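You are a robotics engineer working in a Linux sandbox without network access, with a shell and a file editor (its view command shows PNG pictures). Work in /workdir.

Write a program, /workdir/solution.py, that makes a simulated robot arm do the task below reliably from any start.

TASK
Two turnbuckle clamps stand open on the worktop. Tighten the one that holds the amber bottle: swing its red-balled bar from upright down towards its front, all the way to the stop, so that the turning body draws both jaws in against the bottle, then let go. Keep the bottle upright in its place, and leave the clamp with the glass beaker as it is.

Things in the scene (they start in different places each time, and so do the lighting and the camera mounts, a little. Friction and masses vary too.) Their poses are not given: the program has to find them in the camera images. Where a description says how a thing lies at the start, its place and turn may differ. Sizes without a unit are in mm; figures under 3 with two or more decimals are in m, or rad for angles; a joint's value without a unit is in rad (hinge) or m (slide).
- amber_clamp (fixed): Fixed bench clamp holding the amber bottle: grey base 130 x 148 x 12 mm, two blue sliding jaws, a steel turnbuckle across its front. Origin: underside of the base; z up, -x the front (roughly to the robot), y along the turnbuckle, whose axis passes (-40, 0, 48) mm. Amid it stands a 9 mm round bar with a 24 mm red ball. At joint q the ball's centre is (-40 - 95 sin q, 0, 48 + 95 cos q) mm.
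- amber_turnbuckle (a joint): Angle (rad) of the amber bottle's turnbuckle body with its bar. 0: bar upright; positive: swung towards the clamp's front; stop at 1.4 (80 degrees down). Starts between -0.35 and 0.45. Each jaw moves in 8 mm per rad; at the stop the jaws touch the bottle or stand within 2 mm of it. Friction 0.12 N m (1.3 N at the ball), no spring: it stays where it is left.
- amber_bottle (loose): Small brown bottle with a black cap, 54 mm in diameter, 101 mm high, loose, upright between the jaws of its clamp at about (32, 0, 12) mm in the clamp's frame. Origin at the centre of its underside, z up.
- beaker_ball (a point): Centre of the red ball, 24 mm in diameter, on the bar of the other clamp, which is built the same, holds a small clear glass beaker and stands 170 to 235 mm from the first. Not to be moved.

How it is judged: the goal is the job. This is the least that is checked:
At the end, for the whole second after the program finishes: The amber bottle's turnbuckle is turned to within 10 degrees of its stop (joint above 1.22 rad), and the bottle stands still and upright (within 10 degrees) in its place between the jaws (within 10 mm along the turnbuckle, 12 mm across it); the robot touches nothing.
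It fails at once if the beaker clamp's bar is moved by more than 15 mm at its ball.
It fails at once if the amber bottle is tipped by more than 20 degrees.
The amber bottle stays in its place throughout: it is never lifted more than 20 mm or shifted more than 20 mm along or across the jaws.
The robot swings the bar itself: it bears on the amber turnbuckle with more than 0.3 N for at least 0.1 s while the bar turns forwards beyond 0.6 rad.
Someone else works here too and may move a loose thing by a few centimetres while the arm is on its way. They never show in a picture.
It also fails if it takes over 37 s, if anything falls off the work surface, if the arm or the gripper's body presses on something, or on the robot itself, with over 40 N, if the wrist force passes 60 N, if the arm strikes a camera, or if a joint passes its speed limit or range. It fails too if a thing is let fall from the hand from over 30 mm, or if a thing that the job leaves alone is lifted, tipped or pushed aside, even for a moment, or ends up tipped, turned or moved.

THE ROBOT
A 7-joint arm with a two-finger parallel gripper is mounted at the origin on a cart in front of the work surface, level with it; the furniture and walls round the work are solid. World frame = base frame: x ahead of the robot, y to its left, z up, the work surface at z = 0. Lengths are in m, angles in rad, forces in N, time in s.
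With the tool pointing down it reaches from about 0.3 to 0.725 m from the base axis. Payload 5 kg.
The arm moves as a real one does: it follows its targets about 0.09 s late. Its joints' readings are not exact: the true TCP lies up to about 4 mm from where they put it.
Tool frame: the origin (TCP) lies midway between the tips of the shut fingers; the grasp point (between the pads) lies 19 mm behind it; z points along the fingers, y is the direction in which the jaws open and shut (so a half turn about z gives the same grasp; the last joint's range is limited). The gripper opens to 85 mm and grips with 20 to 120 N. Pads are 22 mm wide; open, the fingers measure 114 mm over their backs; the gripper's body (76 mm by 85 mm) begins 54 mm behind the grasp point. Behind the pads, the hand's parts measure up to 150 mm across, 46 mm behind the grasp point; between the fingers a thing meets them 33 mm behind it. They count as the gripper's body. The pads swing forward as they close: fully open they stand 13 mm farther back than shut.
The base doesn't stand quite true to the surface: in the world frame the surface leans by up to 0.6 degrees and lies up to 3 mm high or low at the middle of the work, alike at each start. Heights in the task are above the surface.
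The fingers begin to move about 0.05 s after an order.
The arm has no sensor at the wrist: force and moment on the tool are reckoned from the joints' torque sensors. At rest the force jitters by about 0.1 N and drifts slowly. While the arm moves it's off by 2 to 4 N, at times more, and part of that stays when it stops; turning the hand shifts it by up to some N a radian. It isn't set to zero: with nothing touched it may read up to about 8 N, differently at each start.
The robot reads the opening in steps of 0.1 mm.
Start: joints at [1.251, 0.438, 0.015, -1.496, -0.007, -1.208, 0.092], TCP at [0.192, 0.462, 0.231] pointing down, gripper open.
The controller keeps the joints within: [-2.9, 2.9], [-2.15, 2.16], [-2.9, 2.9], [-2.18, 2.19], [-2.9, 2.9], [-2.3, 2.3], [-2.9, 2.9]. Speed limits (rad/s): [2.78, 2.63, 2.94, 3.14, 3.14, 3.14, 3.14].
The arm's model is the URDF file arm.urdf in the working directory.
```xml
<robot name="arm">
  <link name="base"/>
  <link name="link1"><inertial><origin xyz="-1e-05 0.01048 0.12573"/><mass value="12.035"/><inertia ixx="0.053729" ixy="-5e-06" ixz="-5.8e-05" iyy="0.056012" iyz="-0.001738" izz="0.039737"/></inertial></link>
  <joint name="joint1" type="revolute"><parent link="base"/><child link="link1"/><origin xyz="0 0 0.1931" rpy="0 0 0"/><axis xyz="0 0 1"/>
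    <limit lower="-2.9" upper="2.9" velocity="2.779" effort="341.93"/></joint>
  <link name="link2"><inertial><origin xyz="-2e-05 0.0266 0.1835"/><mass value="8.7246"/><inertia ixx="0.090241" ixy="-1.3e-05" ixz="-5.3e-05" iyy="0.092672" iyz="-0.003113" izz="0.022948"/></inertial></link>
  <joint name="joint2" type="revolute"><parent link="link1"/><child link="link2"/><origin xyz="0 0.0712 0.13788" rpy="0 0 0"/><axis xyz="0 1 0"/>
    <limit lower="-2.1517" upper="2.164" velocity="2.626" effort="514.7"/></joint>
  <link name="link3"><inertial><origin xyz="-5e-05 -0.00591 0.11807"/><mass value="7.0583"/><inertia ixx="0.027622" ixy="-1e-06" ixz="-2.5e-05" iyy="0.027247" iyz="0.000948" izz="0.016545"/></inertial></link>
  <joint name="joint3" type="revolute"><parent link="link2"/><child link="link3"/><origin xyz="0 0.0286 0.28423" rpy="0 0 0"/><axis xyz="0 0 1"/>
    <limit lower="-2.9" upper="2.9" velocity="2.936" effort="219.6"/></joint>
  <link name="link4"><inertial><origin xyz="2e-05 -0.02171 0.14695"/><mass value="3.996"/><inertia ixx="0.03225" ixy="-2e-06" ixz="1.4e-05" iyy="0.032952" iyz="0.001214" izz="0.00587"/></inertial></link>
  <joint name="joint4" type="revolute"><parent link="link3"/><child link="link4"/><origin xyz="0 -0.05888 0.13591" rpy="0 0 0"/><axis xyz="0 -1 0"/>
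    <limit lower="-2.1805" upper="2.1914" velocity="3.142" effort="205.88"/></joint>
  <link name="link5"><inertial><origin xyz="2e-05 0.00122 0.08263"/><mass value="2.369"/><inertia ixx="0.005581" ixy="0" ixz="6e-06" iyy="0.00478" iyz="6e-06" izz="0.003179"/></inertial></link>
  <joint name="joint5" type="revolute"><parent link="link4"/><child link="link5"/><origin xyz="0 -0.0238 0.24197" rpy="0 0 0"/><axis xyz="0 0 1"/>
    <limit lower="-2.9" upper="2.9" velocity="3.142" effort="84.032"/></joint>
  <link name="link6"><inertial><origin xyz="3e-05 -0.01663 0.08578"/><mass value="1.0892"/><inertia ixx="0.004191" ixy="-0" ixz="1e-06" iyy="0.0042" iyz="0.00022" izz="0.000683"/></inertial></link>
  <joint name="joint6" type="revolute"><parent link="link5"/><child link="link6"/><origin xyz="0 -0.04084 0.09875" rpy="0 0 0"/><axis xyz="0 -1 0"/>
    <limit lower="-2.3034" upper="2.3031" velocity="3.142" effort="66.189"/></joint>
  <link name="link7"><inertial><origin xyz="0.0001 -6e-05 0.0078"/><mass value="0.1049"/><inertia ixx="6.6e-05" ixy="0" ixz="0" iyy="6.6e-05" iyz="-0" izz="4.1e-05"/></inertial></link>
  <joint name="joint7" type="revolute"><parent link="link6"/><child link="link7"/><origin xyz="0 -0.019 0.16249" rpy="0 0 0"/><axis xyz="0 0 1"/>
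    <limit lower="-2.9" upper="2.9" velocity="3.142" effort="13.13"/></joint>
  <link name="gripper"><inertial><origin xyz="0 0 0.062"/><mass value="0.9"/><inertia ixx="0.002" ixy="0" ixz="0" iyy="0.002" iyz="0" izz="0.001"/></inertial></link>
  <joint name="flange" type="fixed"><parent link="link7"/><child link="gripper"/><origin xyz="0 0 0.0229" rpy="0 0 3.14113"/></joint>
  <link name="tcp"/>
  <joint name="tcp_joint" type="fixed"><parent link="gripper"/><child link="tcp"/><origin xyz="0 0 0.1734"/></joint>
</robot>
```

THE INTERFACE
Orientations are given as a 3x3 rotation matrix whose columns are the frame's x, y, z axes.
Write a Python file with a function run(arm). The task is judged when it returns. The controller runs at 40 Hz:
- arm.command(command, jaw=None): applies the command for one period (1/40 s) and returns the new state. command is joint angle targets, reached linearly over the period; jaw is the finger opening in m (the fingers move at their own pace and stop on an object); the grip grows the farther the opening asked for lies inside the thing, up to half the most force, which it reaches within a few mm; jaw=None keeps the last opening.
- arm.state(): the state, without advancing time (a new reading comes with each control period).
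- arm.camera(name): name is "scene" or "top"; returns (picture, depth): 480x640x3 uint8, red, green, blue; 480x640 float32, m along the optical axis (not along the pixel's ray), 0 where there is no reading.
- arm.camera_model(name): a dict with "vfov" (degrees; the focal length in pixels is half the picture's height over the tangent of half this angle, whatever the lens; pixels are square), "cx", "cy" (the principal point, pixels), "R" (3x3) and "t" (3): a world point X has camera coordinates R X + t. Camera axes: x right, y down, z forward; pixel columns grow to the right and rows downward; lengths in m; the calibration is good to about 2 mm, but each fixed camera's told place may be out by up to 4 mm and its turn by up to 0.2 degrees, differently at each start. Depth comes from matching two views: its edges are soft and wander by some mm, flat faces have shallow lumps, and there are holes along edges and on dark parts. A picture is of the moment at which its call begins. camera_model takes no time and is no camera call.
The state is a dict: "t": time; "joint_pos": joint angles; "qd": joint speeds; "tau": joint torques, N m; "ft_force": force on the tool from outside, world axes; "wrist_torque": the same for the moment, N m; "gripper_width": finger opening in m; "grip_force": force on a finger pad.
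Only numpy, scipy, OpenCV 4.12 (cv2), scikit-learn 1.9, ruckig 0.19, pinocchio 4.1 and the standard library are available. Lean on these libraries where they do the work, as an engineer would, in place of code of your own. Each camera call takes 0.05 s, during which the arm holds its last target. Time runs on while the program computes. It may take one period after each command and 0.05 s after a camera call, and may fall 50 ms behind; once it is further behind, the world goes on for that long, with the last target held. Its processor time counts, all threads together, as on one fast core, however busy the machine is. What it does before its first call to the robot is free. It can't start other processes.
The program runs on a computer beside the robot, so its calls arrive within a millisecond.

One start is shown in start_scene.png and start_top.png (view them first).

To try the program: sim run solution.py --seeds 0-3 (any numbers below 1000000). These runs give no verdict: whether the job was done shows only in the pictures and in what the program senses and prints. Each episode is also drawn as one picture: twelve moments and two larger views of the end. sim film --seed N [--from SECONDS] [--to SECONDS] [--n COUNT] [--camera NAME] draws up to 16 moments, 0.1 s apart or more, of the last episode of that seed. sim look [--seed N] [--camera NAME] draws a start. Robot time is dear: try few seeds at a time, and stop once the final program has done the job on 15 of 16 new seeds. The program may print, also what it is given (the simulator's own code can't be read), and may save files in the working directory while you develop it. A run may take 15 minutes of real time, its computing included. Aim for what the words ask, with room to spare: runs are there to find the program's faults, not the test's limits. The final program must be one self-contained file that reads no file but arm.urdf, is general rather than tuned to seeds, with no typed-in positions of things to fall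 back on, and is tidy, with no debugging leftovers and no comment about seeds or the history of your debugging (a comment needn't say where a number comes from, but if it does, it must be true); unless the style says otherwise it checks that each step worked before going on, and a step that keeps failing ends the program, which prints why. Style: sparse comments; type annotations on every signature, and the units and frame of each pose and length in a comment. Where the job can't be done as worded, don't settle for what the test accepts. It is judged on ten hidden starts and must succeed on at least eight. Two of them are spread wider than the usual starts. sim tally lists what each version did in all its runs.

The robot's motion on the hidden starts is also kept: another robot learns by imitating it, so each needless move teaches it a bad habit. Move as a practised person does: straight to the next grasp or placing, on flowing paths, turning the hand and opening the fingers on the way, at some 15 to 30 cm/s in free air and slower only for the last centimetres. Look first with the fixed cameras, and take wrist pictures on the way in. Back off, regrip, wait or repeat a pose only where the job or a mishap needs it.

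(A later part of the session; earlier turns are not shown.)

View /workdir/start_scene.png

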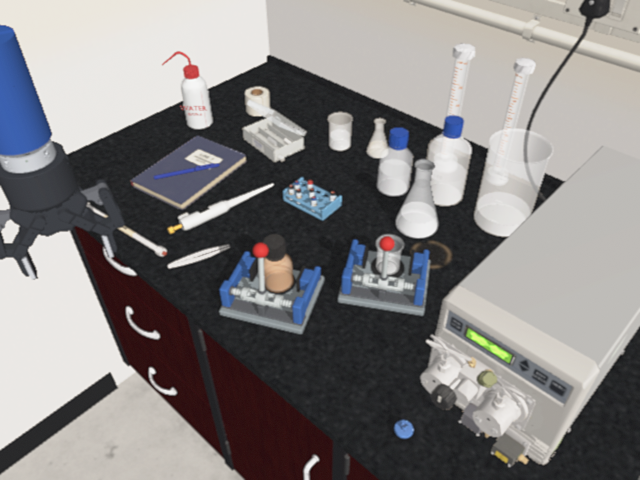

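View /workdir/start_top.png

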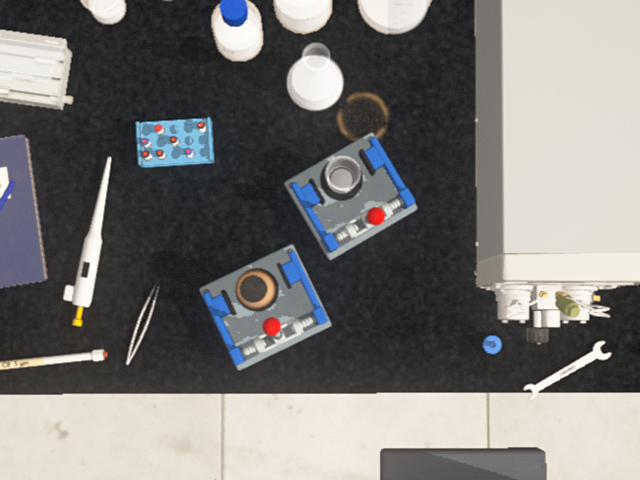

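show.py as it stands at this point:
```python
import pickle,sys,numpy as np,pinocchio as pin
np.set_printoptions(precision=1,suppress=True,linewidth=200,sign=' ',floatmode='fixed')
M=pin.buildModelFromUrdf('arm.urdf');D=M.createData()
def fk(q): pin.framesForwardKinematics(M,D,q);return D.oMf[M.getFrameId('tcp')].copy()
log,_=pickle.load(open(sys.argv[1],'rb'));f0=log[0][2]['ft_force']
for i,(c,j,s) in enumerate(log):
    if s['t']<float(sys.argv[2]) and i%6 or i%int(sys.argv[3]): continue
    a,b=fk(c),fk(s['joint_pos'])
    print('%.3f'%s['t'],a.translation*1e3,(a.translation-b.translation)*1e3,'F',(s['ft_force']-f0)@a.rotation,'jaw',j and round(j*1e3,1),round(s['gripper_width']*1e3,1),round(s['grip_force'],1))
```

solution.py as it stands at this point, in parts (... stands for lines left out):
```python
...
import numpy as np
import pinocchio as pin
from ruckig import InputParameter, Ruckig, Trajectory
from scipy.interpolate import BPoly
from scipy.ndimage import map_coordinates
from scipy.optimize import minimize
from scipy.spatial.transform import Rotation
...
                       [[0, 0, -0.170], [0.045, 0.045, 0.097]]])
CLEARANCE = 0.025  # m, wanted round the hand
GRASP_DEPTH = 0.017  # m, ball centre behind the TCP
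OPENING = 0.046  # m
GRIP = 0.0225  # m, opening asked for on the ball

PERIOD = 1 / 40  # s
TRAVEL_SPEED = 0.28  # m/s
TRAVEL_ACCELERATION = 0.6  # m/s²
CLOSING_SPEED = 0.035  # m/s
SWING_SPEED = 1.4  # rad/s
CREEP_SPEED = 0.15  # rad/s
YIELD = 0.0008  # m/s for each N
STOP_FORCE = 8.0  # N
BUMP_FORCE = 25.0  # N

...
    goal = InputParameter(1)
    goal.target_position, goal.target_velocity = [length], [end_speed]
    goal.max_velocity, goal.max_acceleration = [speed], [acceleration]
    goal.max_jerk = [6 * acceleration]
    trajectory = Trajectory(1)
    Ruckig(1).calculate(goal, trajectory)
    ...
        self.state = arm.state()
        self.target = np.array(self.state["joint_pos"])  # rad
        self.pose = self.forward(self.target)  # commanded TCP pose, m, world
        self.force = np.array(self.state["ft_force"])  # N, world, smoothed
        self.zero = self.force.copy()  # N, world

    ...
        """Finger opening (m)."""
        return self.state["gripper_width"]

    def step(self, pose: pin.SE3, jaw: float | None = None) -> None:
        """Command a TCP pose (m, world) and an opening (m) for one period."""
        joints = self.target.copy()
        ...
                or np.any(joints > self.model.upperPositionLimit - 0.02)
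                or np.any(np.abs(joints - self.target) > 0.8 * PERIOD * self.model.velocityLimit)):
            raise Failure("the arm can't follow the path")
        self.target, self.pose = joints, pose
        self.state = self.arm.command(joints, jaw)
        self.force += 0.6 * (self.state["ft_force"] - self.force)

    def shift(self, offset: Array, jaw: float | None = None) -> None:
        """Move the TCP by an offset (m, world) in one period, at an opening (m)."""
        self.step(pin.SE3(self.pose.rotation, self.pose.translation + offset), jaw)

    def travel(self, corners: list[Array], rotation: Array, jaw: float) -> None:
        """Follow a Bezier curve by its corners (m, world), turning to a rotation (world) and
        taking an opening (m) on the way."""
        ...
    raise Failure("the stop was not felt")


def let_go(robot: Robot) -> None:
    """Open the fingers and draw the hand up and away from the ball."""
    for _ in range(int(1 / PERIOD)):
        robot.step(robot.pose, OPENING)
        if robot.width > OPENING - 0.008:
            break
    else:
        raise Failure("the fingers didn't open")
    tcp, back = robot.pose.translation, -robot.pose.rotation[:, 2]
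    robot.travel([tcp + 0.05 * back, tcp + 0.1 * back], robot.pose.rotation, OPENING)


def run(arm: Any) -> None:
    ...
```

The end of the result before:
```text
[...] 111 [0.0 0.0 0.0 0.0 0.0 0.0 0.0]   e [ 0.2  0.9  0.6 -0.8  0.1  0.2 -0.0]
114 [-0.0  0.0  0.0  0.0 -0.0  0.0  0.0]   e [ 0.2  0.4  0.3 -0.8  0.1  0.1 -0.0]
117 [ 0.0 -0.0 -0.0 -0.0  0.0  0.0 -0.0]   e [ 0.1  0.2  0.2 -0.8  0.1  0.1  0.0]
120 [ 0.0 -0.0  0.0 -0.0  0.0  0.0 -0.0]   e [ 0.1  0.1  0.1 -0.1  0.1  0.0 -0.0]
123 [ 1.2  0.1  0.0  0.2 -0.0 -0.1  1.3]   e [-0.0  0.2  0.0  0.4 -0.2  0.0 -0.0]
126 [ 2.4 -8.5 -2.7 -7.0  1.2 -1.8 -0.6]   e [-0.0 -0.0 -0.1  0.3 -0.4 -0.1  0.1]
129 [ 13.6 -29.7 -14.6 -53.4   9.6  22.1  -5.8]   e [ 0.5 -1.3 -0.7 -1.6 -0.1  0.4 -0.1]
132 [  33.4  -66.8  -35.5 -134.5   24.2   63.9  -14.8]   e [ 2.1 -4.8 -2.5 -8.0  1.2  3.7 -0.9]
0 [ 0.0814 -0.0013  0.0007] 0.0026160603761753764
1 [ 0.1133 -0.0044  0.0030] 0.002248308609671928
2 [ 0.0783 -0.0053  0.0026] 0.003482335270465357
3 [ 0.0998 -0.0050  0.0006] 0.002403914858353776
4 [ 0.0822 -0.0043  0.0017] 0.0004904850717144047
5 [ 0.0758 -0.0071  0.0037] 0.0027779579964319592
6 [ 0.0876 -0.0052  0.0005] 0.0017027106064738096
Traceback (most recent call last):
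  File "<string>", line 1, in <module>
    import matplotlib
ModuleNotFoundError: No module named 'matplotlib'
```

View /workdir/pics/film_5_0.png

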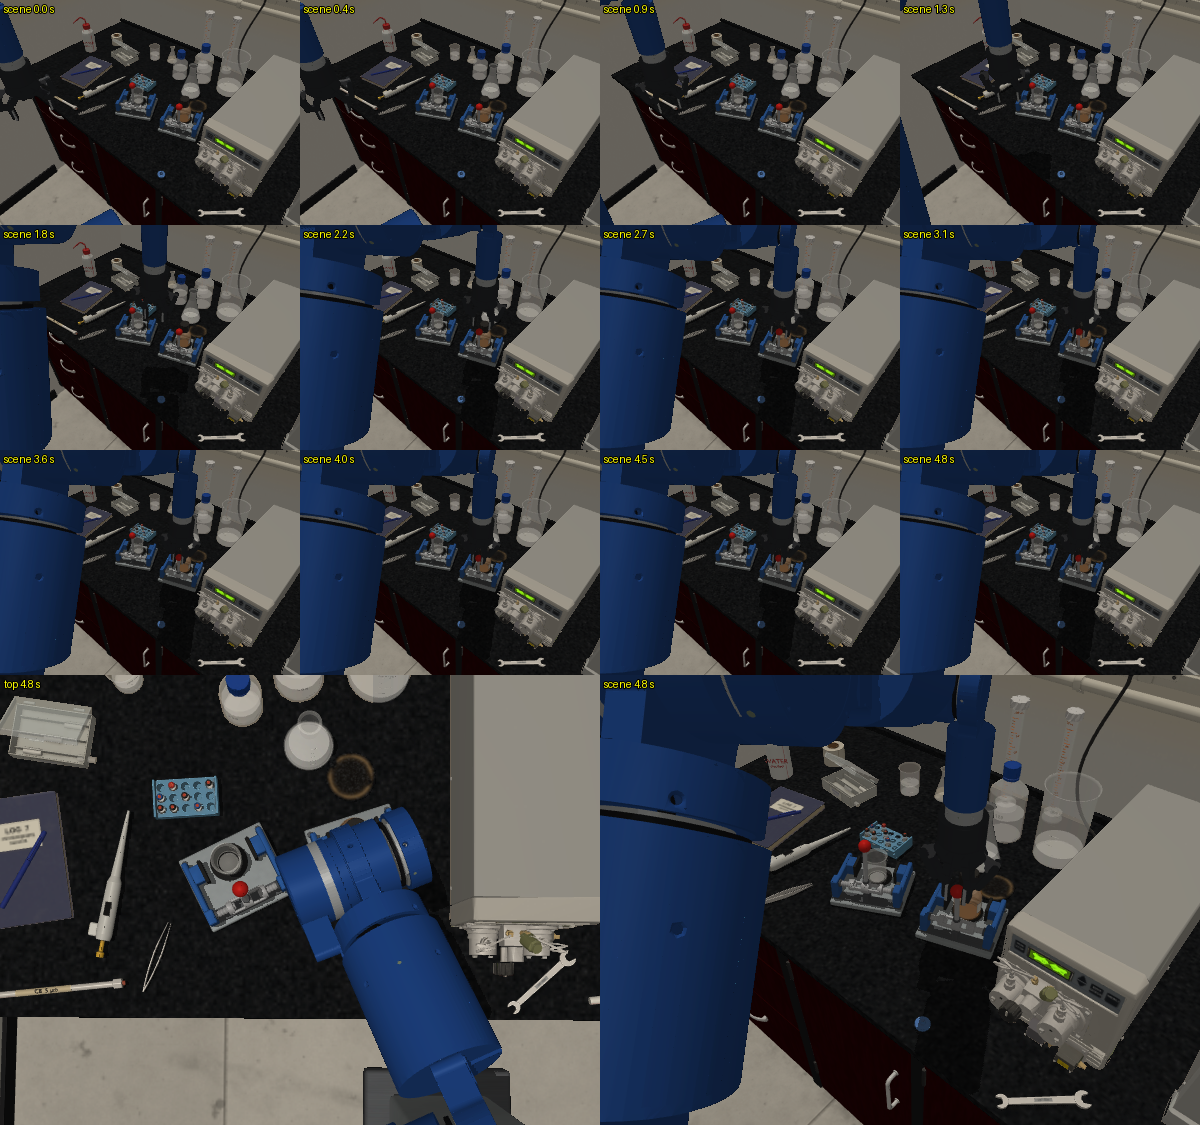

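```bash
cd /workdir; python - <<'E'
s=open('solution.py').read()
a=s.index("    def travel(");b=s.index("def let_go")
s=s[:a]+'''    def travel(self, path: Array, rotation: Array, jaws: Array) -> None:
        """Follow TCP positions (m, world) and openings (m), one for each period, turning to a
        rotation (world) on the way."""
        start = self.pose.rotation
        turn = pin.log3(start.T @ rotation)
        self.zero = self.force.copy()
        for point, jaw, share in zip(path, jaws, np.linspace(0, 1.2, len(path)).clip(max=1)):
            self.step(pin.SE3(start @ pin.exp3(turn * share**2 * (3 - 2 * share)), point), jaw)
            if np.linalg.norm(self.load) > BUMP_FORCE:
                raise Failure("the hand met something on its way")


def line(offset: Array) -> Array:
    """Offsets (m, world) along a straight move from rest to rest, one for each period."""
    length = max(float(np.linalg.norm(offset)), 1e-6)
    return np.outer(profile(length, TRAVEL_SPEED, TRAVEL_ACCELERATION) / length, offset)


def reach(robot: Robot, goal: pin.SE3) -> None:
    """Sweep over the bench and curve down on to the ball, to a TCP pose (m, world)."""
    offset = goal.translation - robot.pose.translation
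    across, down = line(offset * [1, 1, 0]), line(offset * [0, 0, 1])
    across = np.pad(across, ((0, int(0.3 / PERIOD)), (0, 0)), "edge")
    count = max(len(across), len(down))
    path = sum(np.pad(part, ((count - len(part), 0), (0, 0))) for part in (across, down))
    time_left = np.arange(count)[::-1] * PERIOD
    jaws = np.interp(time_left, [0.0, 0.35, 1.5], [NEAR_OPENING, WIDE_OPENING, 0.085])
    robot.travel(robot.pose.translation + path, goal.rotation, np.minimum(jaws, max(robot.width, WIDE_OPENING)))


def grip_lightly(robot: Robot) -> float:
    """The next opening (m) for a grip so light that the ball slips before forces build up."""
    change = 0.00002 * (robot.state["grip_force"] - GRIP_FORCE)
    return float(np.clip(robot.jaw + change, 2 * BALL_RADIUS - 0.002, 2 * BALL_RADIUS))


def grasp(robot: Robot) -> None:
    """Close until a pad touches the ball, then centre the hand on it while closing the rest."""
    across = robot.pose.rotation[:, 1]
    robot.zero = robot.force.copy()
    while abs(robot.load @ across) < TOUCH_FORCE and robot.state["grip_force"] < 1.0:
        if robot.jaw < 2 * BALL_RADIUS - 0.004:
            raise Failure("the fingers closed on nothing")
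        robot.zero += 0.15 * robot.load
        robot.step(robot.pose, robot.jaw - CLOSING_SPEED * PERIOD)
    opening = robot.width
    gap = max(opening - 2 * BALL_RADIUS, 0.0)
    print('gap',gap,robot.load @ across)
    start, centring = robot.pose, np.sign(robot.load @ across) * across * gap / 2
    count = int(gap / CLOSING_SPEED / PERIOD) + 1
    for i in range(1, count + 3):
        pose = pin.SE3(start.rotation, start.translation + centring * min(i / count, 1))
        robot.step(pose, np.interp(i, [2, count + 2], [opening, 2 * BALL_RADIUS - 0.0004]))
    for i in range(int(1.5 / PERIOD)):
        side = robot.load @ across
        if i > 2 and abs(side) < 3.0 and robot.state["grip_force"] > 0.6 * GRIP_FORCE:
            return check_hold(robot)
        robot.shift(across * YIELD * excess(side, 1.0) * PERIOD, grip_lightly(robot))
    raise Failure("the grip on the ball didn't settle")


def check_hold(robot: Robot) -> None:
    if abs(robot.width - 2 * BALL_RADIUS) > 0.004:
        raise Failure("the ball isn't between the pads")


def swing(robot: Robot, clamp: Clamp, hand: Array, roll: float) -> float:
    """Draw the ball along its arc until the stop is felt; returns the bar's angle (rad)."""
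    offset = robot.pose.translation - hand_pose(clamp, hand, clamp.angle, roll).translation
    slow_from = max(STOP - 0.07, clamp.angle + 0.02)
    fast = clamp.angle + profile(slow_from - clamp.angle, SWING_SPEED, 2.0, CREEP_SPEED)
    slow = np.arange(fast[-1], STOP + 0.1, CREEP_SPEED * PERIOD)[1:]
    for angle in np.r_[fast, slow]:
        outward = unit(clamp.ball(angle) - clamp.to_world(PIVOT))
        along_axis = clamp.axes[:, 1]
        for free in (outward, along_axis):
            offset = offset + free * YIELD * excess(robot.load @ free, 3.0) * PERIOD
        pose = hand_pose(clamp, hand, angle, roll)
        robot.step(pin.SE3(pose.rotation, pose.translation + offset), grip_lightly(robot))
        check_hold(robot)
        resistance = robot.load @ np.cross(along_axis, outward)
        l=clamp.to_local(robot.forward(robot.state['joint_pos']).act(np.array([0,0,-GRASP_DEPTH])))-PIVOT
        print('%.2f a %.3f act %.3f r %.1f y %.1f| Ft %.1f Fr %.1f Fy %.1f g %.1f w %.1f'%(robot.state['t'],angle,np.arctan2(-l[0],l[2]),np.hypot(l[0],l[2])*1e3,l[1]*1e3,resistance,robot.load@outward,robot.load@along_axis,robot.state['grip_force'],robot.width*1e3),(offset@clamp.axes*1e3).round(1))
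        if angle > STOP - 0.1 and resistance > STOP_FORCE:
            return angle
        if np.linalg.norm(robot.load) > BUMP_FORCE:
            raise Failure(f"the bar jammed at {angle:.2f} rad")
    return 0


'''+s[b:]
s=s.replace("""    tcp, back = robot.pose.translation, -robot.pose.rotation[:, 2]
    robot.travel([tcp + 0.05 * back, tcp + 0.1 * back], robot.pose.rotation, OPENING)
""","""    path = robot.pose.translation + line(-0.1 * robot.pose.rotation[:, 2])
    robot.travel(path, robot.pose.rotation, np.full(len(path), NEAR_OPENING))
""").replace("robot.step(robot.pose, OPENING)","robot.step(robot.pose, NEAR_OPENING)").replace("> OPENING -","> NEAR_OPENING -")
s=s.replace("OPENING = 0.046  # m\nGRIP = 0.0225  # m, opening asked for on the ball\n","WIDE_OPENING = 0.062  # m, as the fingertips pass the ball's top\nNEAR_OPENING = 0.044  # m, round the ball\n")
s=s.replace("TRAVEL_ACCELERATION = 0.6","TRAVEL_ACCELERATION = 0.45").replace("6 * acceleration","4 * acceleration").replace("CLOSING_SPEED = 0.035","CLOSING_SPEED = 0.03").replace("SWING_SPEED = 1.4","SWING_SPEED = 1.1").replace("YIELD = 0.0008","YIELD = 0.0004")
s=s.replace("STOP_FORCE = 8.0","GRIP_FORCE = 6.0  # N\nTOUCH_FORCE = 1.5  # N\nSTOP_FORCE = 8.0").replace("from scipy.interpolate import BPoly\n","")
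s=s.replace("        self.force = np.array(","        self.jaw = self.width  # commanded opening, m\n        self.force = np.array(")
s=s.replace("jaw: float | None = None","jaw: float").replace("self.target, self.pose = joints, pose","self.target, self.pose, self.jaw = joints, pose, jaw")
open('solution.py','w').write(s)
E
cat > k.py <<'E'
from solution import *
np.set_printoptions(precision=3,suppress=True,linewidth=200)
q0=np.array([1.251,0.438,0.015,-1.496,-0.007,-1.208,0.092])
class F:
    def __init__(s): s.q=q0
    def state(s): return dict(joint_pos=s.q,ft_force=np.zeros(3),gripper_width=.085)
    def command(s,q,j): s.q=q;return s.state()
cam=np.array([.03,-.11,.75])
for x,y,yaw in [(.606,.246,18),(.44,.21,27),(.40,.19,25),(.45,.315,25),(.39,.44,16),(.36,.44,16),(.66,.25,25),(.56,.46,20),(.68,.3,25),(.62,.5,25)]:
    r=Robot(F());c=Clamp(np.array([x,y,0]),pin.exp3(np.array([0,0,np.radians(yaw)])),-.35)
    h=np.diag([1.,-1,-1])
    try:
        reach(r,hand_pose(c,h,c.angle,0));qa=r.target
        for a in np.linspace(-.35,1.45,80): r.step(hand_pose(c,h,a,0),.02)
    except Failure as e: print(x,y,e,r.target);continue
    r.forward(r.target);o=[r.data.oMi[i] for i in (2,3,4,5)]
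    print(x,y,qa,r.target,'cam in link4',o[2].actInv(cam),'link3',o[1].actInv(cam))
E
python k.py; cat solution.py tail.py > dev.py; sim run dev.py --seeds 0; python show.py $(ls logs/* | tail -1) 2 1 | awk '$1>2 && $1<4.2'
```

```text
0.606 0.246 [ 0.489  0.912 -0.084 -1.005  0.071 -1.227  0.1  ] [ 0.604  0.792 -0.189 -1.562  0.187 -0.806  0.026] cam in link4 [ 0.15  -0.206 -0.281] link3 [-0.28  -0.265 -0.017]
0.44 0.21 [ 0.685  0.606 -0.225 -1.639  0.161 -0.915 -0.071] [ 0.744  0.566 -0.247 -2.082  0.266 -0.523 -0.168] cam in link4 [ 0.186 -0.202 -0.138] link3 [-0.212 -0.261  0.041]
0.4 0.19 the arm can't follow the path [ 0.825  0.457 -0.305 -2.158  0.252 -0.56  -0.102]
0.45 0.315 [ 0.788  0.702 -0.159 -1.439  0.121 -1.01   0.165] [ 0.922  0.642 -0.213 -1.898  0.218 -0.624  0.136] cam in link4 [ 0.203 -0.192 -0.205] link3 [-0.26  -0.251  0.01 ]
0.39 0.44 [ 0.996  0.774 -0.128 -1.292  0.101 -1.082  0.578] [ 1.211  0.727 -0.189 -1.703  0.188 -0.73   0.649] cam in link4 [ 0.208 -0.17  -0.285] link3 [-0.31  -0.229 -0.033]
0.36 0.44 [ 1.051  0.738 -0.144 -1.365  0.112 -1.046  0.61 ] [ 1.275  0.705 -0.195 -1.753  0.195 -0.702  0.697] cam in link4 [ 0.217 -0.165 -0.273] link3 [-0.307 -0.224 -0.028]
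0.66 0.25 [ 0.416  1.035  0.021 -0.728 -0.018 -1.379 -0.006] [ 0.493  0.862 -0.13  -1.387  0.126 -0.901 -0.106] cam in link4 [ 0.108 -0.194 -0.33 ] link3 [-0.304 -0.253 -0.031]
0.56 0.46 [ 0.728  1.093  0.085 -0.594 -0.076 -1.456  0.427] [ 0.882  0.901 -0.09  -1.287  0.086 -0.957  0.427] cam in link4 [ 0.105 -0.166 -0.396] link3 [-0.351 -0.225 -0.076]
0.68 0.3 [ 0.447  1.175  0.135 -0.409 -0.125 -1.561  0.065] [ 0.527  0.92  -0.089 -1.247  0.085 -0.978 -0.01 ] cam in link4 [ 0.074 -0.181 -0.374] link3 [-0.331 -0.24  -0.054]
0.62 0.5 the arm can't follow the path [ 0.786  1.017  0.185 -0.415 -0.159 -1.716  0.267]
seed 0: ran (9.44 s, 0.07 s of it while the program computed)
  peaks (forces smoothed over 0.04 s; joint_speed as a share of its limit): {'wrist_N': 20.61, 'joint_speed': 0.18}
  printed:
    [0.60541609 0.24523744 0.00470528] 0.07875407589805827 0.0 0.1667
    grasp 2.8667
    gap 0.0013889999999999979 -2.155526059073765
    swing 3.7417
    3.77 a 0.079 act 0.084 r 94.3 y 0.3| Ft -0.4 Fr 0.6 Fy -2.3 g 4.9 w 23.4 [-0.   0.7 -0. ]
    3.79 a 0.079 act 0.084 r 94.3 y 0.3| Ft -0.4 Fr 0.9 Fy -2.4 g 5.7 w 23.3 [-0.   0.7 -0. ]
    3.82 a 0.079 act 0.084 r 94.3 y 0.3| Ft -0.3 Fr 1.1 Fy -2.4 g 6.2 w 23.3 [-0.   0.7 -0. ]
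    3.84 a 0.080 act 0.084 r 94.3 y 0.3| Ft -0.4 Fr 1.1 Fy -3.2 g 6.5 w 23.3 [-0.   0.7 -0. ]
    3.87 a 0.081 act 0.084 r 94.3 y 0.4| Ft -0.4 Fr 1.0 Fy -4.6 g 6.7 w 23.3 [-0.   0.7 -0. ]
    3.89 a 0.083 act 0.084 r 94.3 y 0.5| Ft -0.1 Fr 1.0 Fy -6.4 g 6.9 w 23.3 [-0.   0.7 -0. ]
    3.92 a 0.086 act 0.084 r 94.3 y 0.6| Ft 0.1 Fr 0.9 Fy -8.4 g 7.2 w 23.3 [-0.   0.6 -0. ]
    3.94 a 0.089 act 0.084 r 94.3 y 0.6| Ft 0.3 Fr 0.8 Fy -10.1 g 7.5 w 23.3 [-0.   0.6 -0. ]
    3.97 a 0.094 act 0.085 r 94.3 y 0.7| Ft 0.4 Fr 1.9 Fy -11.4 g 7.8 w 23.3 [-0.   0.5 -0. ]
    3.99 a 0.100 act 0.085 r 94.1 y 0.7| Ft 0.6 Fr 6.0 Fy -12.1 g 8.0 w 23.3 [-0.   0.4 -0. ]
    4.02 a 0.106 act 0.086 r 93.9 y 0.7| Ft 1.1 Fr 11.7 Fy -12.5 g 8.3 w 23.3 [-0.   0.3  0. ]
    4.04 a 0.115 act 0.089 r 93.6 y 0.7| Ft 1.7 Fr 13.5 Fy -12.6 g 8.1 w 23.3 [-0.   0.2  0.1]
    4.07 a 0.124 act 0.094 r 93.1 y 0.7| Ft 2.0 Fr 13.9 Fy -12.6 g 7.7 w 23.3 [-0.   0.1  0.2]
    4.09 a 0.135 act 0.102 r 92.4 y 0.7| Ft 2.3 Fr 13.6 Fy -12.7 g 7.4 w 23.4 [-0.   0.   0.3]
    4.12 a 0.146 act 0.113 r 91.7 y 0.7| Ft 2.7 Fr 13.3 Fy -13.8 g 7.3 w 23.4 [-0.1 -0.   0.4]
    4.14 a 0.160 act 0.126 r 90.9 y 0.8| Ft 2.8 Fr 13.5 Fy -14.6 g 7.7 w 23.4 [-0.1 -0.2  0.5]
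    4.17 a 0.174 act 0.141 r 90.1 y 0.8| Ft 2.9 Fr 13.7 Fy -14.8 g 8.0 w 23.5 [-0.1 -0.3  0.6]
    4.19 a 0.190 act 0.156 r 89.6 y 0.8| Ft 2.8 Fr 12.8 Fy -14.1 g 7.2 w 23.5 [-0.1 -0.4  0.7]
    4.22 a 0.206 act 0.173 r 89.2 y 0.6| Ft 3.4 Fr 10.9 Fy -12.3 g 5.8 w 23.5 [-0.1 -0.5  0.8]
    4.24 a 0.225 act 0.189 r 89.0 y 0.6| Ft 3.5 Fr 10.1 Fy -11.8 g 5.6 w 23.5 [-0.1 -0.6  0.9]
    4.27 a 0.244 act 0.207 r 88.9 y 0.7| Ft 3.6 Fr 9.5 Fy -12.3 g 6.2 w 23.6 [-0.2 -0.7  1. ]
    4.29 a 0.265 act 0.226 r 88.9 y 0.7| Ft 3.4 Fr 8.4 Fy -12.1 g 6.1 w 23.6 [-0.2 -0.8  1. ]
    4.32 a 0.286 act 0.245 r 89.1 y 0.7| Ft 3.1 Fr 5.7 Fy -11.4 g 5.7 w 23.6 [-0.2 -0.9  1.1]
    4.34 a 0.309 act 0.264 r 89.2 y 0.7| Ft 2.3 Fr 2.7 Fy -11.1 g 5.6 w 23.6 [-0.2 -1.   1.1]
    4.37 a 0.333 act 0.284 r 89.3 y 0.7| Ft 1.7 Fr -0.5 Fy -11.2 g 5.6 w 23.6 [-0.2 -1.   1.1]
    4.39 a 0.358 act 0.306 r 89.5 y 0.7| Ft 1.5 Fr -3.1 Fy -11.1 g 5.6 w 23.6 [-0.2 -1.1  1.1]
    4.42 a 0.384 act 0.330 r 89.6 y 0.6| Ft 1.5 Fr -4.8 Fy -10.7 g 5.6 w 23.6 [-0.2 -1.2  1.1]
    4.44 a 0.410 act 0.355 r 89.7 y 0.6| Ft 1.8 Fr -5.5 Fy -11.0 g 5.5 w 23.6 [-0.2 -1.3  1.1]
    4.47 a 0.437 act 0.381 r 89.8 y 0.6| Ft 2.1 Fr -5.5 Fy -11.0 g 5.4 w 23.6 [-0.2 -1.4  1.1]
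    4.49 a 0.464 act 0.407 r 89.9 y 0.6| Ft 2.2 Fr -5.5 Fy -10.9 g 5.4 w 23.6 [-0.2 -1.4  1.1]
    4.52 a 0.491 act 0.435 r 90.0 y 0.6| Ft 1.9 Fr -5.3 Fy -10.9 g 5.3 w 23.6 [-0.2 -1.5  1. ]
    4.54 a 0.519 act 0.463 r 90.2 y 0.6| Ft 1.9 Fr -5.2 Fy -10.5 g 5.2 w 23.6 [-0.2 -1.6  1. ]
    4.57 a 0.546 act 0.490 r 90.3 y 0.5| Ft 1.9 Fr -5.6 Fy -10.4 g 5.1 w 23.6 [-0.1 -1.7  1. ]
    4.59 a 0.574 act 0.519 r 90.5 y 0.5| Ft 1.7 Fr -5.6 Fy -10.1 g 5.1 w 23.6 [-0.1 -1.7  1. ]
    4.62 a 0.601 act 0.547 r 90.7 y 0.5| Ft 1.1 Fr -5.3 Fy -9.7 g 5.0 w 23.5 [-0.1 -1.8  1. ]
    4.64 a 0.629 act 0.575 r 90.8 y 0.5| Ft 0.9 Fr -5.3 Fy -9.8 g 4.9 w 23.5 [-0.1 -1.9  0.9]
    4.67 a 0.656 act 0.603 r 91.0 y 0.4| Ft 0.7 Fr -5.6 Fy -9.4 g 4.9 w 23.5 [-0.1 -1.9  0.9]
    4.69 a 0.684 act 0.631 r 91.2 y 0.4| Ft 1.2 Fr -5.2 Fy -9.2 g 4.9 w 23.5 [-0.1 -2.   0.9]
    4.72 a 0.711 act 0.660 r 91.3 y 0.4| Ft 1.8 Fr -4.9 Fy -9.1 g 4.9 w 23.5 [-0.1 -2.1  0.9]
    4.74 a 0.739 act 0.688 r 91.5 y 0.4| Ft 1.5 Fr -4.8 Fy -9.1 g 5.0 w 23.5 [-0.  -2.1  0.9]
    4.77 a 0.766 act 0.716 r 91.6 y 0.3| Ft 1.3 Fr -4.7 Fy -9.2 g 5.1 w 23.4 [-0.  -2.2  0.8]
    4.79 a 0.794 act 0.744 r 91.8 y 0.3| Ft 1.0 Fr -4.3 Fy -8.8 g 5.3 w 23.4 [-0.  -2.3  0.8]
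    4.82 a 0.821 act 0.772 r 91.9 y 0.3| Ft 1.2 Fr -4.2 Fy -8.8 g 5.4 w 23.4 [-0.  -2.3  0.8]
    4.84 a 0.849 act 0.800 r 92.1 y 0.3| Ft 1.6 Fr -3.8 Fy -8.6 g 5.5 w 23.4 [ 0.  -2.4  0.8]
    4.87 a 0.876 act 0.828 r 92.2 y 0.3| Ft 1.3 Fr -3.5 Fy -8.7 g 5.6 w 23.4 [ 0.  -2.4  0.8]
    4.89 a 0.904 act 0.857 r 92.3 y 0.2| Ft 1.3 Fr -3.7 Fy -8.1 g 5.7 w 23.4 [ 0.  -2.5  0.8]
    4.92 a 0.931 act 0.885 r 92.5 y 0.2| Ft 1.6 Fr -3.8 Fy -7.9 g 5.8 w 23.4 [ 0.  -2.5  0.8]
    4.94 a 0.958 act 0.913 r 92.6 y 0.2| Ft 1.2 Fr -3.6 Fy -7.4 g 5.9 w 23.4 [ 0.  -2.6  0.8]
    4.97 a 0.985 act 0.941 r 92.8 y 0.2| Ft 0.8 Fr -3.5 Fy -7.5 g 5.9 w 23.4 [ 0.  -2.6  0.8]
    4.99 a 1.011 act 0.967 r 93.0 y 0.2| Ft 0.9 Fr -3.9 Fy -7.8 g 6.0 w 23.4 [ 0.  -2.7  0.8]
    5.02 a 1.037 act 0.991 r 93.1 y 0.2| Ft 0.7 Fr -4.2 Fy -7.8 g 6.0 w 23.4 [ 0.  -2.7  0.8]
    5.04 a 1.062 act 1.015 r 93.3 y 0.2| Ft 1.2 Fr -4.7 Fy -8.3 g 6.0 w 23.4 [ 0.1 -2.8  0.8]
    5.07 a 1.086 act 1.036 r 93.4 y 0.2| Ft 1.2 Fr -5.3 Fy -8.6 g 6.1 w 23.4 [ 0.1 -2.8  0.8]
    5.09 a 1.109 act 1.057 r 93.6 y 0.2| Ft 1.0 Fr -5.5 Fy -8.6 g 6.1 w 23.4 [ 0.1 -2.9  0.8]
    5.12 a 1.131 act 1.075 r 93.7 y 0.2| Ft 0.9 Fr -5.4 Fy -8.8 g 6.1 w 23.4 [ 0.1 -2.9  0.8]
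    5.14 a 1.151 act 1.093 r 93.8 y 0.2| Ft 0.6 Fr -5.5 Fy -9.1 g 6.2 w 23.4 [ 0.1 -3.   0.7]
    5.17 a 1.171 act 1.109 r 93.9 y 0.2| Ft 0.9 Fr -4.6 Fy -9.5 g 6.2 w 23.4 [ 0.2 -3.1  0.7]
    5.19 a 1.189 act 1.124 r 94.0 y 0.2| Ft 1.5 Fr -3.8 Fy -9.7 g 6.2 w 23.4 [ 0.2 -3.1  0.7]
    5.22 a 1.206 act 1.139 r 94.1 y 0.2| Ft 1.8 Fr -3.2 Fy -9.4 g 6.2 w 23.4 [ 0.2 -3.2  0.7]
    5.24 a 1.221 act 1.155 r 94.1 y 0.2| Ft 1.7 Fr -3.0 Fy -8.9 g 6.1 w 23.4 [ 0.2 -3.2  0.7]
    5.27 a 1.236 act 1.172 r 94.2 y 0.2| Ft 1.9 Fr -2.3 Fy -8.8 g 6.1 w 23.4 [ 0.2 -3.3  0.7]
    5.29 a 1.249 act 1.189 r 94.3 y 0.1| Ft 1.9 Fr -1.9 Fy -8.1 g 6.0 w 23.4 [ 0.2 -3.4  0.7]
    5.32 a 1.261 act 1.205 r 94.4 y 0.1| Ft 1.3 Fr -1.8 Fy -7.2 g 5.9 w 23.4 [ 0.2 -3.4  0.7]
    5.34 a 1.271 act 1.222 r 94.5 y 0.1| Ft 1.2 Fr -1.3 Fy -5.9 g 5.8 w 23.4 [ 0.2 -3.5  0.7]
    5.37 a 1.281 act 1.237 r 94.6 y 0.0| Ft 1.6 Fr -0.9 Fy -5.0 g 5.7 w 23.4 [ 0.2 -3.5  0.7]
    5.39 a 1.289 act 1.251 r 94.6 y -0.0| Ft 1.7 Fr -0.8 Fy -4.1 g 5.6 w 23.4 [ 0.2 -3.5  0.7]
    5.42 a 1.296 act 1.264 r 94.7 y -0.0| Ft 1.5 Fr -0.3 Fy -3.5 g 5.5 w 23.4 [ 0.2 -3.5  0.7]
    5.44 a 1.303 act 1.276 r 94.7 y -0.1| Ft 1.7 Fr 0.1 Fy -3.5 g 5.5 w 23.4 [ 0.2 -3.5  0.7]
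    5.47 a 1.309 act 1.286 r 94.8 y -0.1| Ft 1.7 Fr 0.2 Fy -3.1 g 5.6 w 23.3 [ 0.2 -3.5  0.7]
    5.49 a 1.314 act 1.295 r 94.8 y -0.1| Ft 1.7 Fr 0.2 Fy -3.3 g 5.7 w 23.3 [ 0.2 -3.5  0.7]
    5.52 a 1.318 act 1.303 r 94.9 y -0.1| Ft 1.5 Fr 0.5 Fy -3.4 g 5.8 w 23.3 [ 0.2 -3.5  0.7]
    5.54 a 1.322 act 1.309 r 94.9 y -0.1| Ft 1.3 Fr 0.6 Fy -3.4 g 5.9 w 23.3 [ 0.2 -3.5  0.7]
    5.57 a 1.326 act 1.314 r 94.9 y -0.1| Ft 1.3 Fr 0.9 Fy -2.4 g 5.9 w 23.3 [ 0.2 -3.5  0.7]
    5.59 a 1.330 act 1.318 r 94.9 y -0.2| Ft 1.3 Fr 1.4 Fy -0.4 g 5.9 w 23.3 [ 0.2 -3.5  0.7]
    5.62 a 1.334 act 1.322 r 94.9 y -0.3| Ft 1.5 Fr 1.7 Fy 1.7 g 6.0 w 23.3 [ 0.2 -3.5  0.7]
    5.64 a 1.337 act 1.325 r 94.9 y -0.4| Ft 1.4 Fr 1.9 Fy 3.6 g 6.2 w 23.3 [ 0.2 -3.5  0.7]
    5.67 a 1.341 act 1.327 r 95.0 y -0.4| Ft 1.7 Fr 2.1 Fy 5.2 g 6.3 w 23.3 [ 0.2 -3.5  0.7]
    5.69 a 1.345 act 1.330 r 95.0 y -0.5| Ft 1.5 Fr 2.6 Fy 6.5 g 6.5 w 23.3 [ 0.2 -3.5  0.7]
    5.72 a 1.349 act 1.332 r 95.0 y -0.5| Ft 1.5 Fr 2.6 Fy 7.3 g 6.6 w 23.3 [ 0.2 -3.5  0.7]
    5.74 a 1.352 act 1.335 r 95.0 y -0.5| Ft 1.8 Fr 2.7 Fy 7.3 g 6.5 w 23.3 [ 0.2 -3.4  0.7]
    5.77 a 1.356 act 1.338 r 95.0 y -0.5| Ft 1.6 Fr 2.6 Fy 7.1 g 6.4 w 23.3 [ 0.2 -3.4  0.7]
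    5.79 a 1.360 act 1.342 r 95.0 y -0.4| Ft 1.8 Fr 2.8 Fy 7.0 g 6.4 w 23.3 [ 0.2 -3.4  0.7]
    5.82 a 1.364 act 1.345 r 95.0 y -0.5| Ft 1.7 Fr 2.9 Fy 7.2 g 6.4 w 23.3 [ 0.2 -3.3  0.7]
    5.84 a 1.367 act 1.349 r 95.0 y -0.4| Ft 1.7 Fr 2.8 Fy 7.1 g 6.4 w 23.3 [ 0.2 -3.3  0.7]
    5.87 a 1.371 act 1.352 r 95.0 y -0.5| Ft 1.8 Fr 2.6 Fy 7.1 g 6.4 w 23.3 [ 0.2 -3.2  0.7]
    5.89 a 1.375 act 1.356 r 95.0 y -0.5| Ft 1.7 Fr 2.8 Fy 7.0 g 6.4 w 23.3 [ 0.2 -3.2  0.7]
    5.92 a 1.379 act 1.360 r 95.1 y -0.4| Ft 1.7 Fr 2.8 Fy 6.8 g 6.4 w 23.3 [ 0.2 -3.1  0.7]
    5.94 a 1.382 act 1.364 r 95.1 y -0.4| Ft 1.5 Fr 2.9 Fy 6.7 g 6.4 w 23.3 [ 0.2 -3.1  0.7]
    5.97 a 1.386 act 1.367 r 95.1 y -0.5| Ft 1.8 Fr 3.1 Fy 6.6 g 6.4 w 23.3 [ 0.2 -3.1  0.7]
    5.99 a 1.390 act 1.371 r 95.1 y -0.5| Ft 1.7 Fr 3.0 Fy 7.1 g 6.4 w 23.3 [ 0.2 -3.   0.7]
    6.02 a 1.394 act 1.375 r 95.1 y -0.5| Ft 1.7 Fr 3.1 Fy 7.4 g 6.4 w 23.3 [ 0.2 -3.   0.7]
    6.04 a 1.397 act 1.379 r 95.1 y -0.5| Ft 1.6 Fr 3.0 Fy 7.4 g 6.3 w 23.3 [ 0.2 -3.   0.7]
    6.07 a 1.401 act 1.383 r 95.1 y -0.5| Ft 1.7 Fr 3.1 Fy 7.5 g 6.2 w 23.3 [ 0.2 -2.9  0.7]
    6.09 a 1.405 act 1.386 r 95.2 y -0.5| Ft 1.3 Fr 3.0 Fy 7.7 g 6.1 w 23.3 [ 0.2 -2.9  0.7]
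    6.12 a 1.409 act 1.390 r 95.2 y -0.5| Ft 1.2 Fr 3.1 Fy 7.8 g 6.0 w 23.3 [ 0.2 -2.8  0.7]
    6.14 a 1.412 act 1.394 r 95.2 y -0.5| Ft 1.3 Fr 3.2 Fy 7.8 g 6.0 w 23.4 [ 0.2 -2.8  0.7]
    6.17 a 1.416 act 1.397 r 95.2 y -0.5| Ft 1.4 Fr 3.2 Fy 8.0 g 6.0 w 23.4 [ 0.2 -2.7  0.7]
    6.19 a 1.420 act 1.401 r 95.2 y -0.5| Ft 1.3 Fr 3.2 Fy 7.7 g 5.9 w 23.4 [ 0.2 -2.7  0.7]
    6.22 a 1.424 act 1.405 r 95.2 y -0.5| Ft 1.3 Fr 2.9 Fy 7.5 g 5.9 w 23.4 [ 0.2 -2.6  0.7]
    6.24 a 1.427 act 1.408 r 95.2 y -0.5| Ft 1.1 Fr 3.2 Fy 7.6 g 5.9 w 23.4 [ 0.2 -2.6  0.7]
    6.27 a 1.431 act 1.412 r 95.2 y -0.5| Ft 1.1 Fr 3.3 Fy 7.5 g 6.0 w 23.4 [ 0.2 -2.5  0.7]
    6.29 a 1.435 act 1.416 r 95.3 y -0.5| Ft 1.2 Fr 3.3 Fy 7.6 g 6.0 w 23.4 [ 0.2 -2.5  0.7]
    6.32 a 1.439 act 1.419 r 95.3 y -0.5| Ft 1.3 Fr 3.2 Fy 7.8 g 6.0 w 23.4 [ 0.2 -2.4  0.7]
    6.34 a 1.442 act 1.423 r 95.3 y -0.5| Ft 1.3 Fr 3.1 Fy 7.9 g 6.0 w 23.4 [ 0.2 -2.4  0.7]
    6.37 a 1.446 act 1.427 r 95.3 y -0.5| Ft 1.5 Fr 3.2 Fy 8.0 g 6.0 w 23.4 [ 0.2 -2.3  0.7]
    6.39 a 1.450 act 1.430 r 95.3 y -0.5| Ft 1.6 Fr 3.3 Fy 7.8 g 6.0 w 23.4 [ 0.2 -2.3  0.7]
    6.42 a 1.454 act 1.434 r 95.3 y -0.5| Ft 1.6 Fr 3.5 Fy 7.9 g 6.0 w 23.4 [ 0.2 -2.2  0.7]
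    6.44 a 1.457 act 1.438 r 95.3 y -0.5| Ft 1.6 Fr 3.6 Fy 8.1 g 6.0 w 23.4 [ 0.2 -2.2  0.7]
    6.47 a 1.461 act 1.441 r 95.4 y -0.5| Ft 1.9 Fr 3.7 Fy 8.2 g 6.0 w 23.4 [ 0.2 -2.1  0.7]
    6.49 a 1.465 act 1.445 r 95.4 y -0.5| Ft 2.0 Fr 3.7 Fy 8.2 g 6.0 w 23.4 [ 0.1 -2.1  0.7]
    6.52 a 1.469 act 1.448 r 95.4 y -0.5| Ft 1.9 Fr 3.9 Fy 8.2 g 6.0 w 23.4 [ 0.1 -2.   0.7]
    6.54 a 1.472 act 1.452 r 95.4 y -0.5| Ft 2.0 Fr 3.9 Fy 8.3 g 6.0 w 23.4 [ 0.1 -2.   0.7]
    6.57 a 1.476 act 1.456 r 95.4 y -0.5| Ft 1.8 Fr 4.1 Fy 8.3 g 6.0 w 23.4 [ 0.1 -1.9  0.7]
    6.59 a 1.480 act 1.459 r 95.4 y -0.5| Ft 3.8 Fr 4.1 Fy 8.6 g 6.2 w 23.4 [ 0.1 -1.9  0.7]
    6.62 a 1.484 act 1.462 r 95.3 y -0.5| Ft 7.2 Fr 4.3 Fy 9.0 g 6.3 w 23.4 [ 0.1 -1.8  0.7]
    6.64 a 1.487 act 1.465 r 95.2 y -0.5| Ft 9.5 Fr 4.4 Fy 9.0 g 6.4 w 23.4 [ 0.1 -1.8  0.7]
    1.48741532853155 6.6417
    [(-0.383163681804538, array([-0.00262835,  0.19804906,  0.14071389])), (1.4303139841526247, array([-1.35717773e-01, -7.29763810e-05,  6.15358188e-02])), (-0.40177000833447596, array([-0.00023665,  0.19658733,  0.14158699]))]
    logs/1799217726132314109.pkl
seed 0 drawn, picture: /workdir/pics/film_6_0.png
1 run
2.017 [ 520.5  254.7  212.6] [ 12.5  -7.3 -13.5] F [ 3.2  3.9 -0.2] jaw 72.0 73.1 0.0
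2.042 [ 524.6  252.1  209.4] [ 11.6  -6.3 -14.5] F [ 4.1  4.5  0.3] jaw 71.5 72.7 0.0
2.067 [ 528.6  249.7  206.0] [ 11.0  -5.1 -15.4] F [ 3.2  5.3  0.7] jaw 71.0 72.1 0.0
2.092 [ 532.2  247.4  202.5] [ 10.6  -3.9 -16.2] F [ 3.7  4.7  0.4] jaw 70.5 71.6 0.0
2.117 [ 535.7  245.2  198.7] [ 10.5  -2.5 -16.8] F [ 3.4  4.8  0.2] jaw 70.0 71.1 0.0
2.142 [ 538.9  243.2  194.9] [ 10.6  -1.2 -17.4] F [ 3.4  4.9  0.8] jaw 69.5 70.6 0.0
2.167 [ 541.8  241.3  190.9] [ 10.2  -0.1 -17.8] F [ 3.6  4.9  0.1] jaw 69.0 70.1 0.0
2.192 [ 544.5  239.6  186.9] [  9.3   0.7 -18.1] F [ 3.8  5.7 -0.6] jaw 68.5 69.6 0.0
2.217 [ 547.0  238.1  182.8] [  8.4   1.4 -18.3] F [ 2.6  4.9  0.4] jaw 68.0 69.1 0.0
2.242 [ 549.3  236.7  178.7] [  7.5   2.1 -18.4] F [ 3.6  5.2 -0.3] jaw 67.5 68.6 0.0
2.267 [ 551.3  235.4  174.6] [  6.7   2.8 -18.4] F [ 2.8  5.2 -0.5] jaw 67.0 68.1 0.0
2.292 [ 553.0  234.3  170.6] [  5.9   3.5 -18.3] F [ 3.5  4.6 -0.2] jaw 66.5 67.6 0.0
2.317 [ 554.6  233.3  166.6] [  5.1   4.1 -18.1] F [ 4.2  5.8 -0.2] jaw 66.0 67.2 0.0
2.342 [ 555.8  232.5  162.7] [  4.2   4.5 -17.7] F [ 4.5  6.0  0.9] jaw 65.5 66.6 0.0
2.367 [ 556.9  231.9  159.0] [  3.3   4.9 -17.2] F [ 3.3  6.4  1.4] jaw 65.0 66.1 0.0
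2.392 [ 557.7  231.3  155.4] [  2.2   5.1 -16.6] F [ 3.5  5.8  1.0] jaw 64.5 65.6 0.0
2.417 [ 558.4  230.9  151.9] [  1.1   5.0 -16.0] F [ 3.6  6.1  0.4] jaw 64.0 65.1 0.0
2.442 [ 558.9  230.6  148.7] [ -0.0   4.7 -15.4] F [ 4.0  5.8  0.2] jaw 63.5 64.6 0.0
2.467 [ 559.2  230.4  145.8] [ -1.2   4.0 -14.7] F [ 4.5  5.9 -0.0] jaw 63.0 64.1 0.0
2.492 [ 559.5  230.2  143.0] [ -2.1   3.2 -13.9] F [ 4.3  6.7  1.1] jaw 62.5 63.6 0.0
2.517 [ 559.6  230.1  140.6] [ -2.7   2.4 -12.8] F [ 4.8  6.4  0.1] jaw 62.0 63.1 0.0
2.542 [ 559.7  230.1  138.5] [ -2.9   1.7 -11.5] F [ 4.3  5.7 -0.0] jaw 60.7 62.6 0.0
2.567 [ 559.7  230.1  136.6] [ -2.7   1.1 -10.0] F [ 5.2  5.8 -0.1] jaw 59.4 62.1 0.0
2.592 [ 559.7  230.1  135.0] [-2.2  0.8 -8.4] F [ 4.9  5.3  0.5] jaw 58.1 61.0 0.0
2.617 [ 559.7  230.1  133.7] [-1.7  0.6 -6.9] F [ 4.9  5.4  0.4] jaw 56.9 59.7 0.0
2.642 [ 559.7  230.1  132.7] [-1.1  0.6 -5.5] F [ 5.0  5.8  0.6] jaw 55.6 58.4 0.0
2.667 [ 559.7  230.1  131.9] [-0.6  0.7 -4.3] F [ 4.3  5.4  0.8] jaw 54.3 57.1 0.0
2.692 [ 559.7  230.1  131.2] [-0.3  0.8 -3.3] F [ 3.8  5.7  0.8] jaw 53.0 55.8 0.0
2.717 [ 559.7  230.1  130.8] [-0.1  0.9 -2.5] F [ 3.9  5.3  1.2] jaw 51.7 54.5 0.0
2.742 [ 559.7  230.1  130.5] [-0.1  0.9 -1.9] F [ 3.7  5.8  1.0] jaw 50.4 53.2 0.0
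2.767 [ 559.7  230.1  130.3] [-0.1  0.9 -1.5] F [ 4.0  5.5  0.8] jaw 49.1 51.9 0.0
2.792 [ 559.7  230.1  130.2] [-0.3  0.8 -1.3] F [ 3.9  5.5  0.5] jaw 47.9 50.7 0.0
2.817 [ 559.7  230.1  130.2] [-0.4  0.8 -1.2] F [ 3.9  5.9  0.5] jaw 46.6 49.4 0.0
2.842 [ 559.7  230.1  130.2] [-0.6  0.7 -1.2] F [ 3.9  5.9  0.4] jaw 45.3 48.1 0.0
2.867 [ 559.7  230.1  130.2] [-0.7  0.6 -1.2] F [ 3.5  5.9  0.1] jaw 44.0 46.8 0.0
2.892 [ 559.7  230.1  130.2] [-0.8  0.6 -1.2] F [ 3.7  6.0  0.3] jaw 43.2 45.5 0.0
2.917 [ 559.7  230.1  130.2] [-0.8  0.5 -1.2] F [ 3.9  5.7  0.2] jaw 42.5 44.2 0.0
2.942 [ 559.7  230.1  130.2] [-0.9  0.5 -1.2] F [ 4.1  5.9  0.2] jaw 41.7 43.4 0.0
2.967 [ 559.7  230.1  130.2] [-0.9  0.5 -1.2] F [ 3.9  5.8 -0.1] jaw 41.0 42.7 0.0
2.992 [ 559.7  230.1  130.2] [-0.9  0.5 -1.2] F [ 3.9  5.8  0.3] jaw 40.2 41.9 0.0
3.017 [ 559.7  230.1  130.2] [-0.9  0.5 -1.2] F [ 3.8  6.0  0.1] jaw 39.5 41.2 0.0
3.042 [ 559.7  230.1  130.2] [-0.9  0.5 -1.2] F [ 3.9  5.7  0.3] jaw 38.7 40.4 0.0
3.067 [ 559.7  230.1  130.2] [-0.9  0.5 -1.2] F [ 4.0  5.9  0.2] jaw 38.0 39.7 0.0
3.092 [ 559.7  230.1  130.2] [-0.9  0.5 -1.2] F [ 4.1  5.7  0.3] jaw 37.2 39.0 0.0
3.117 [ 559.7  230.1  130.2] [-0.9  0.5 -1.2] F [ 4.1  6.1  0.3] jaw 36.5 38.1 0.0
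3.142 [ 559.7  230.1  130.2] [-0.9  0.5 -1.2] F [ 4.1  5.9  0.3] jaw 35.7 37.4 0.0
3.167 [ 559.7  230.1  130.2] [-0.9  0.5 -1.2] F [ 3.9  5.8  0.5] jaw 35.0 36.6 0.0
3.192 [ 559.7  230.1  130.2] [-0.9  0.5 -1.2] F [ 4.1  6.0  0.4] jaw 34.2 35.9 0.0
3.217 [ 559.7  230.1  130.2] [-0.9  0.5 -1.2] F [ 4.1  5.9  0.1] jaw 33.5 35.1 0.0
3.242 [ 559.7  230.1  130.2] [-0.9  0.5 -1.2] F [ 3.9  5.8  0.3] jaw 32.7 34.4 0.0
3.267 [ 559.7  230.1  130.2] [-0.9  0.5 -1.2] F [ 4.2  5.8  0.2] jaw 32.0 33.7 0.0
3.292 [ 559.7  230.1  130.2] [-0.9  0.5 -1.1] F [ 4.0  5.8  0.1] jaw 31.2 32.9 0.0
3.317 [ 559.7  230.1  130.2] [-0.9  0.5 -1.0] F [ 4.1  5.9  0.2] jaw 30.5 32.2 0.0
3.342 [ 559.7  230.1  130.2] [-0.7  0.6 -0.8] F [ 4.0  5.8  0.1] jaw 29.7 31.4 0.0
3.367 [ 559.7  230.1  130.2] [-0.5  0.7 -0.5] F [ 3.6  6.3  0.2] jaw 29.0 30.7 0.0
3.392 [ 559.7  230.1  130.2] [-0.3  0.8 -0.2] F [ 3.9  5.9  0.1] jaw 28.2 30.0 0.0
3.417 [ 559.7  230.1  130.2] [-0.1  0.9  0.0] F [ 3.8  5.8  0.5] jaw 27.5 29.1 0.0
3.442 [ 559.7  230.1  130.2] [-0.0  1.0  0.2] F [ 3.6  5.7  0.4] jaw 26.7 28.4 0.0
3.467 [ 559.7  230.1  130.2] [ 0.0  1.0  0.4] F [ 3.4  5.2  0.2] jaw 26.0 27.6 0.0
3.492 [ 559.7  230.1  130.2] [ 0.1  1.0  0.4] F [ 3.4  5.3 -0.1] jaw 25.2 26.9 0.0
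3.517 [ 559.7  230.1  130.2] [ 0.1  1.0  0.5] F [ 3.3  5.1 -0.1] jaw 24.5 26.2 0.1
3.542 [ 559.7  230.1  130.2] [ 0.1  0.9  0.5] F [ 3.4  2.4 -1.7] jaw 23.7 25.4 1.5
3.567 [ 559.6  230.4  130.2] [ 0.1  0.9  0.5] F [ 3.2  1.3 -3.7] jaw 25.4 24.7 2.0
3.592 [ 559.5  230.7  130.2] [ 0.1  0.9  0.6] F [ 3.9  1.4 -3.0] jaw 25.4 24.0 1.8
3.617 [ 559.5  230.7  130.2] [ 0.2  0.7  0.7] F [ 3.3  5.8  0.9] jaw 24.5 25.2 0.0
3.642 [ 559.5  230.7  130.2] [ 0.3  0.5  0.7] F [ 3.6  5.7  0.6] jaw 23.6 25.4 0.0
3.667 [ 559.5  230.7  130.2] [ 0.3  0.5  0.8] F [ 3.5  5.8  0.9] jaw 23.5 24.7 0.0
3.692 [ 559.5  230.7  130.2] [ 0.3  0.5  0.8] F [ 3.4  7.5  0.5] jaw 23.4 23.8 0.9
3.717 [ 559.5  230.7  130.2] [ 0.3  0.5  0.8] F [ 3.4  7.7  0.1] jaw 23.3 23.5 2.5
3.742 [ 559.5  230.7  130.2] [ 0.3  0.5  0.8] F [ 3.1  8.1 -0.3] jaw 23.2 23.5 3.8
3.767 [ 559.5  230.7  130.2] [ 0.3  0.5  0.8] F [ 3.3  8.1 -0.6] jaw 23.1 23.4 4.9
3.792 [ 559.5  230.7  130.2] [ 0.3  0.5  0.8] F [ 3.3  8.2 -0.8] jaw 23.1 23.3 5.7
3.817 [ 559.5  230.7  130.2] [ 0.2  0.5  0.8] F [ 3.4  8.1 -1.0] jaw 23.1 23.3 6.2
3.842 [ 559.4  230.7  130.1] [ 0.2  0.4  0.7] F [ 3.1  9.3 -0.9] jaw 23.1 23.3 6.5
3.867 [ 559.3  230.7  130.1] [ 0.1  0.3  0.7] F [ 3.3 11.2 -0.8] jaw 23.1 23.3 6.7
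3.892 [ 559.1  230.6  130.1] [-0.0  0.2  0.7] F [ 3.7 13.3 -0.8] jaw 23.1 23.3 6.9
3.917 [ 558.9  230.5  130.1] [-0.2 -0.0  0.7] F [ 3.9 15.3 -0.6] jaw 23.2 23.3 7.2
3.942 [ 558.6  230.3  130.1] [-0.5 -0.2  0.6] F [ 4.0 16.9 -0.7] jaw 23.2 23.3 7.5
3.967 [ 558.2  230.1  130.0] [-0.8 -0.5  0.6] F [ 3.9 18.0 -2.5] jaw 23.2 23.3 7.8
3.992 [ 557.7  229.9  130.0] [-1.3 -0.7  0.7] F [ 3.6 18.3 -8.5] jaw 23.3 23.3 8.0
4.017 [ 557.1  229.6  129.9] [-1.8 -1.0  0.9] F [  3.6  18.4 -15.4] jaw 23.3 23.3 8.3
4.042 [ 556.4  229.2  129.9] [-2.3 -1.2  1.3] F [  4.0  18.4 -14.6] jaw 23.3 23.3 8.1
4.067 [ 555.6  228.9  129.9] [-2.6 -1.5  1.8] F [  4.0  18.3 -14.2] jaw 23.4 23.3 7.7
4.092 [ 554.7  228.5  129.9] [-2.9 -1.7  2.5] F [  4.4  18.5 -13.4] jaw 23.4 23.4 7.4
4.117 [ 553.6  228.0  129.8] [-3.1 -1.9  3.3] F [  4.6  20.2 -13.3] jaw 23.4 23.4 7.3
4.142 [ 552.5  227.5  129.7] [-3.2 -2.1  4.2] F [  4.3  20.8 -13.8] jaw 23.5 23.4 7.7
4.167 [ 551.2  227.0  129.6] [-3.3 -2.2  4.9] F [  4.1  20.6 -14.0] jaw 23.5 23.5 8.0
4.192 [ 549.8  226.4  129.4] [-3.4 -2.3  5.5] F [  4.0  19.3 -12.3] jaw 23.5 23.5 7.2
```

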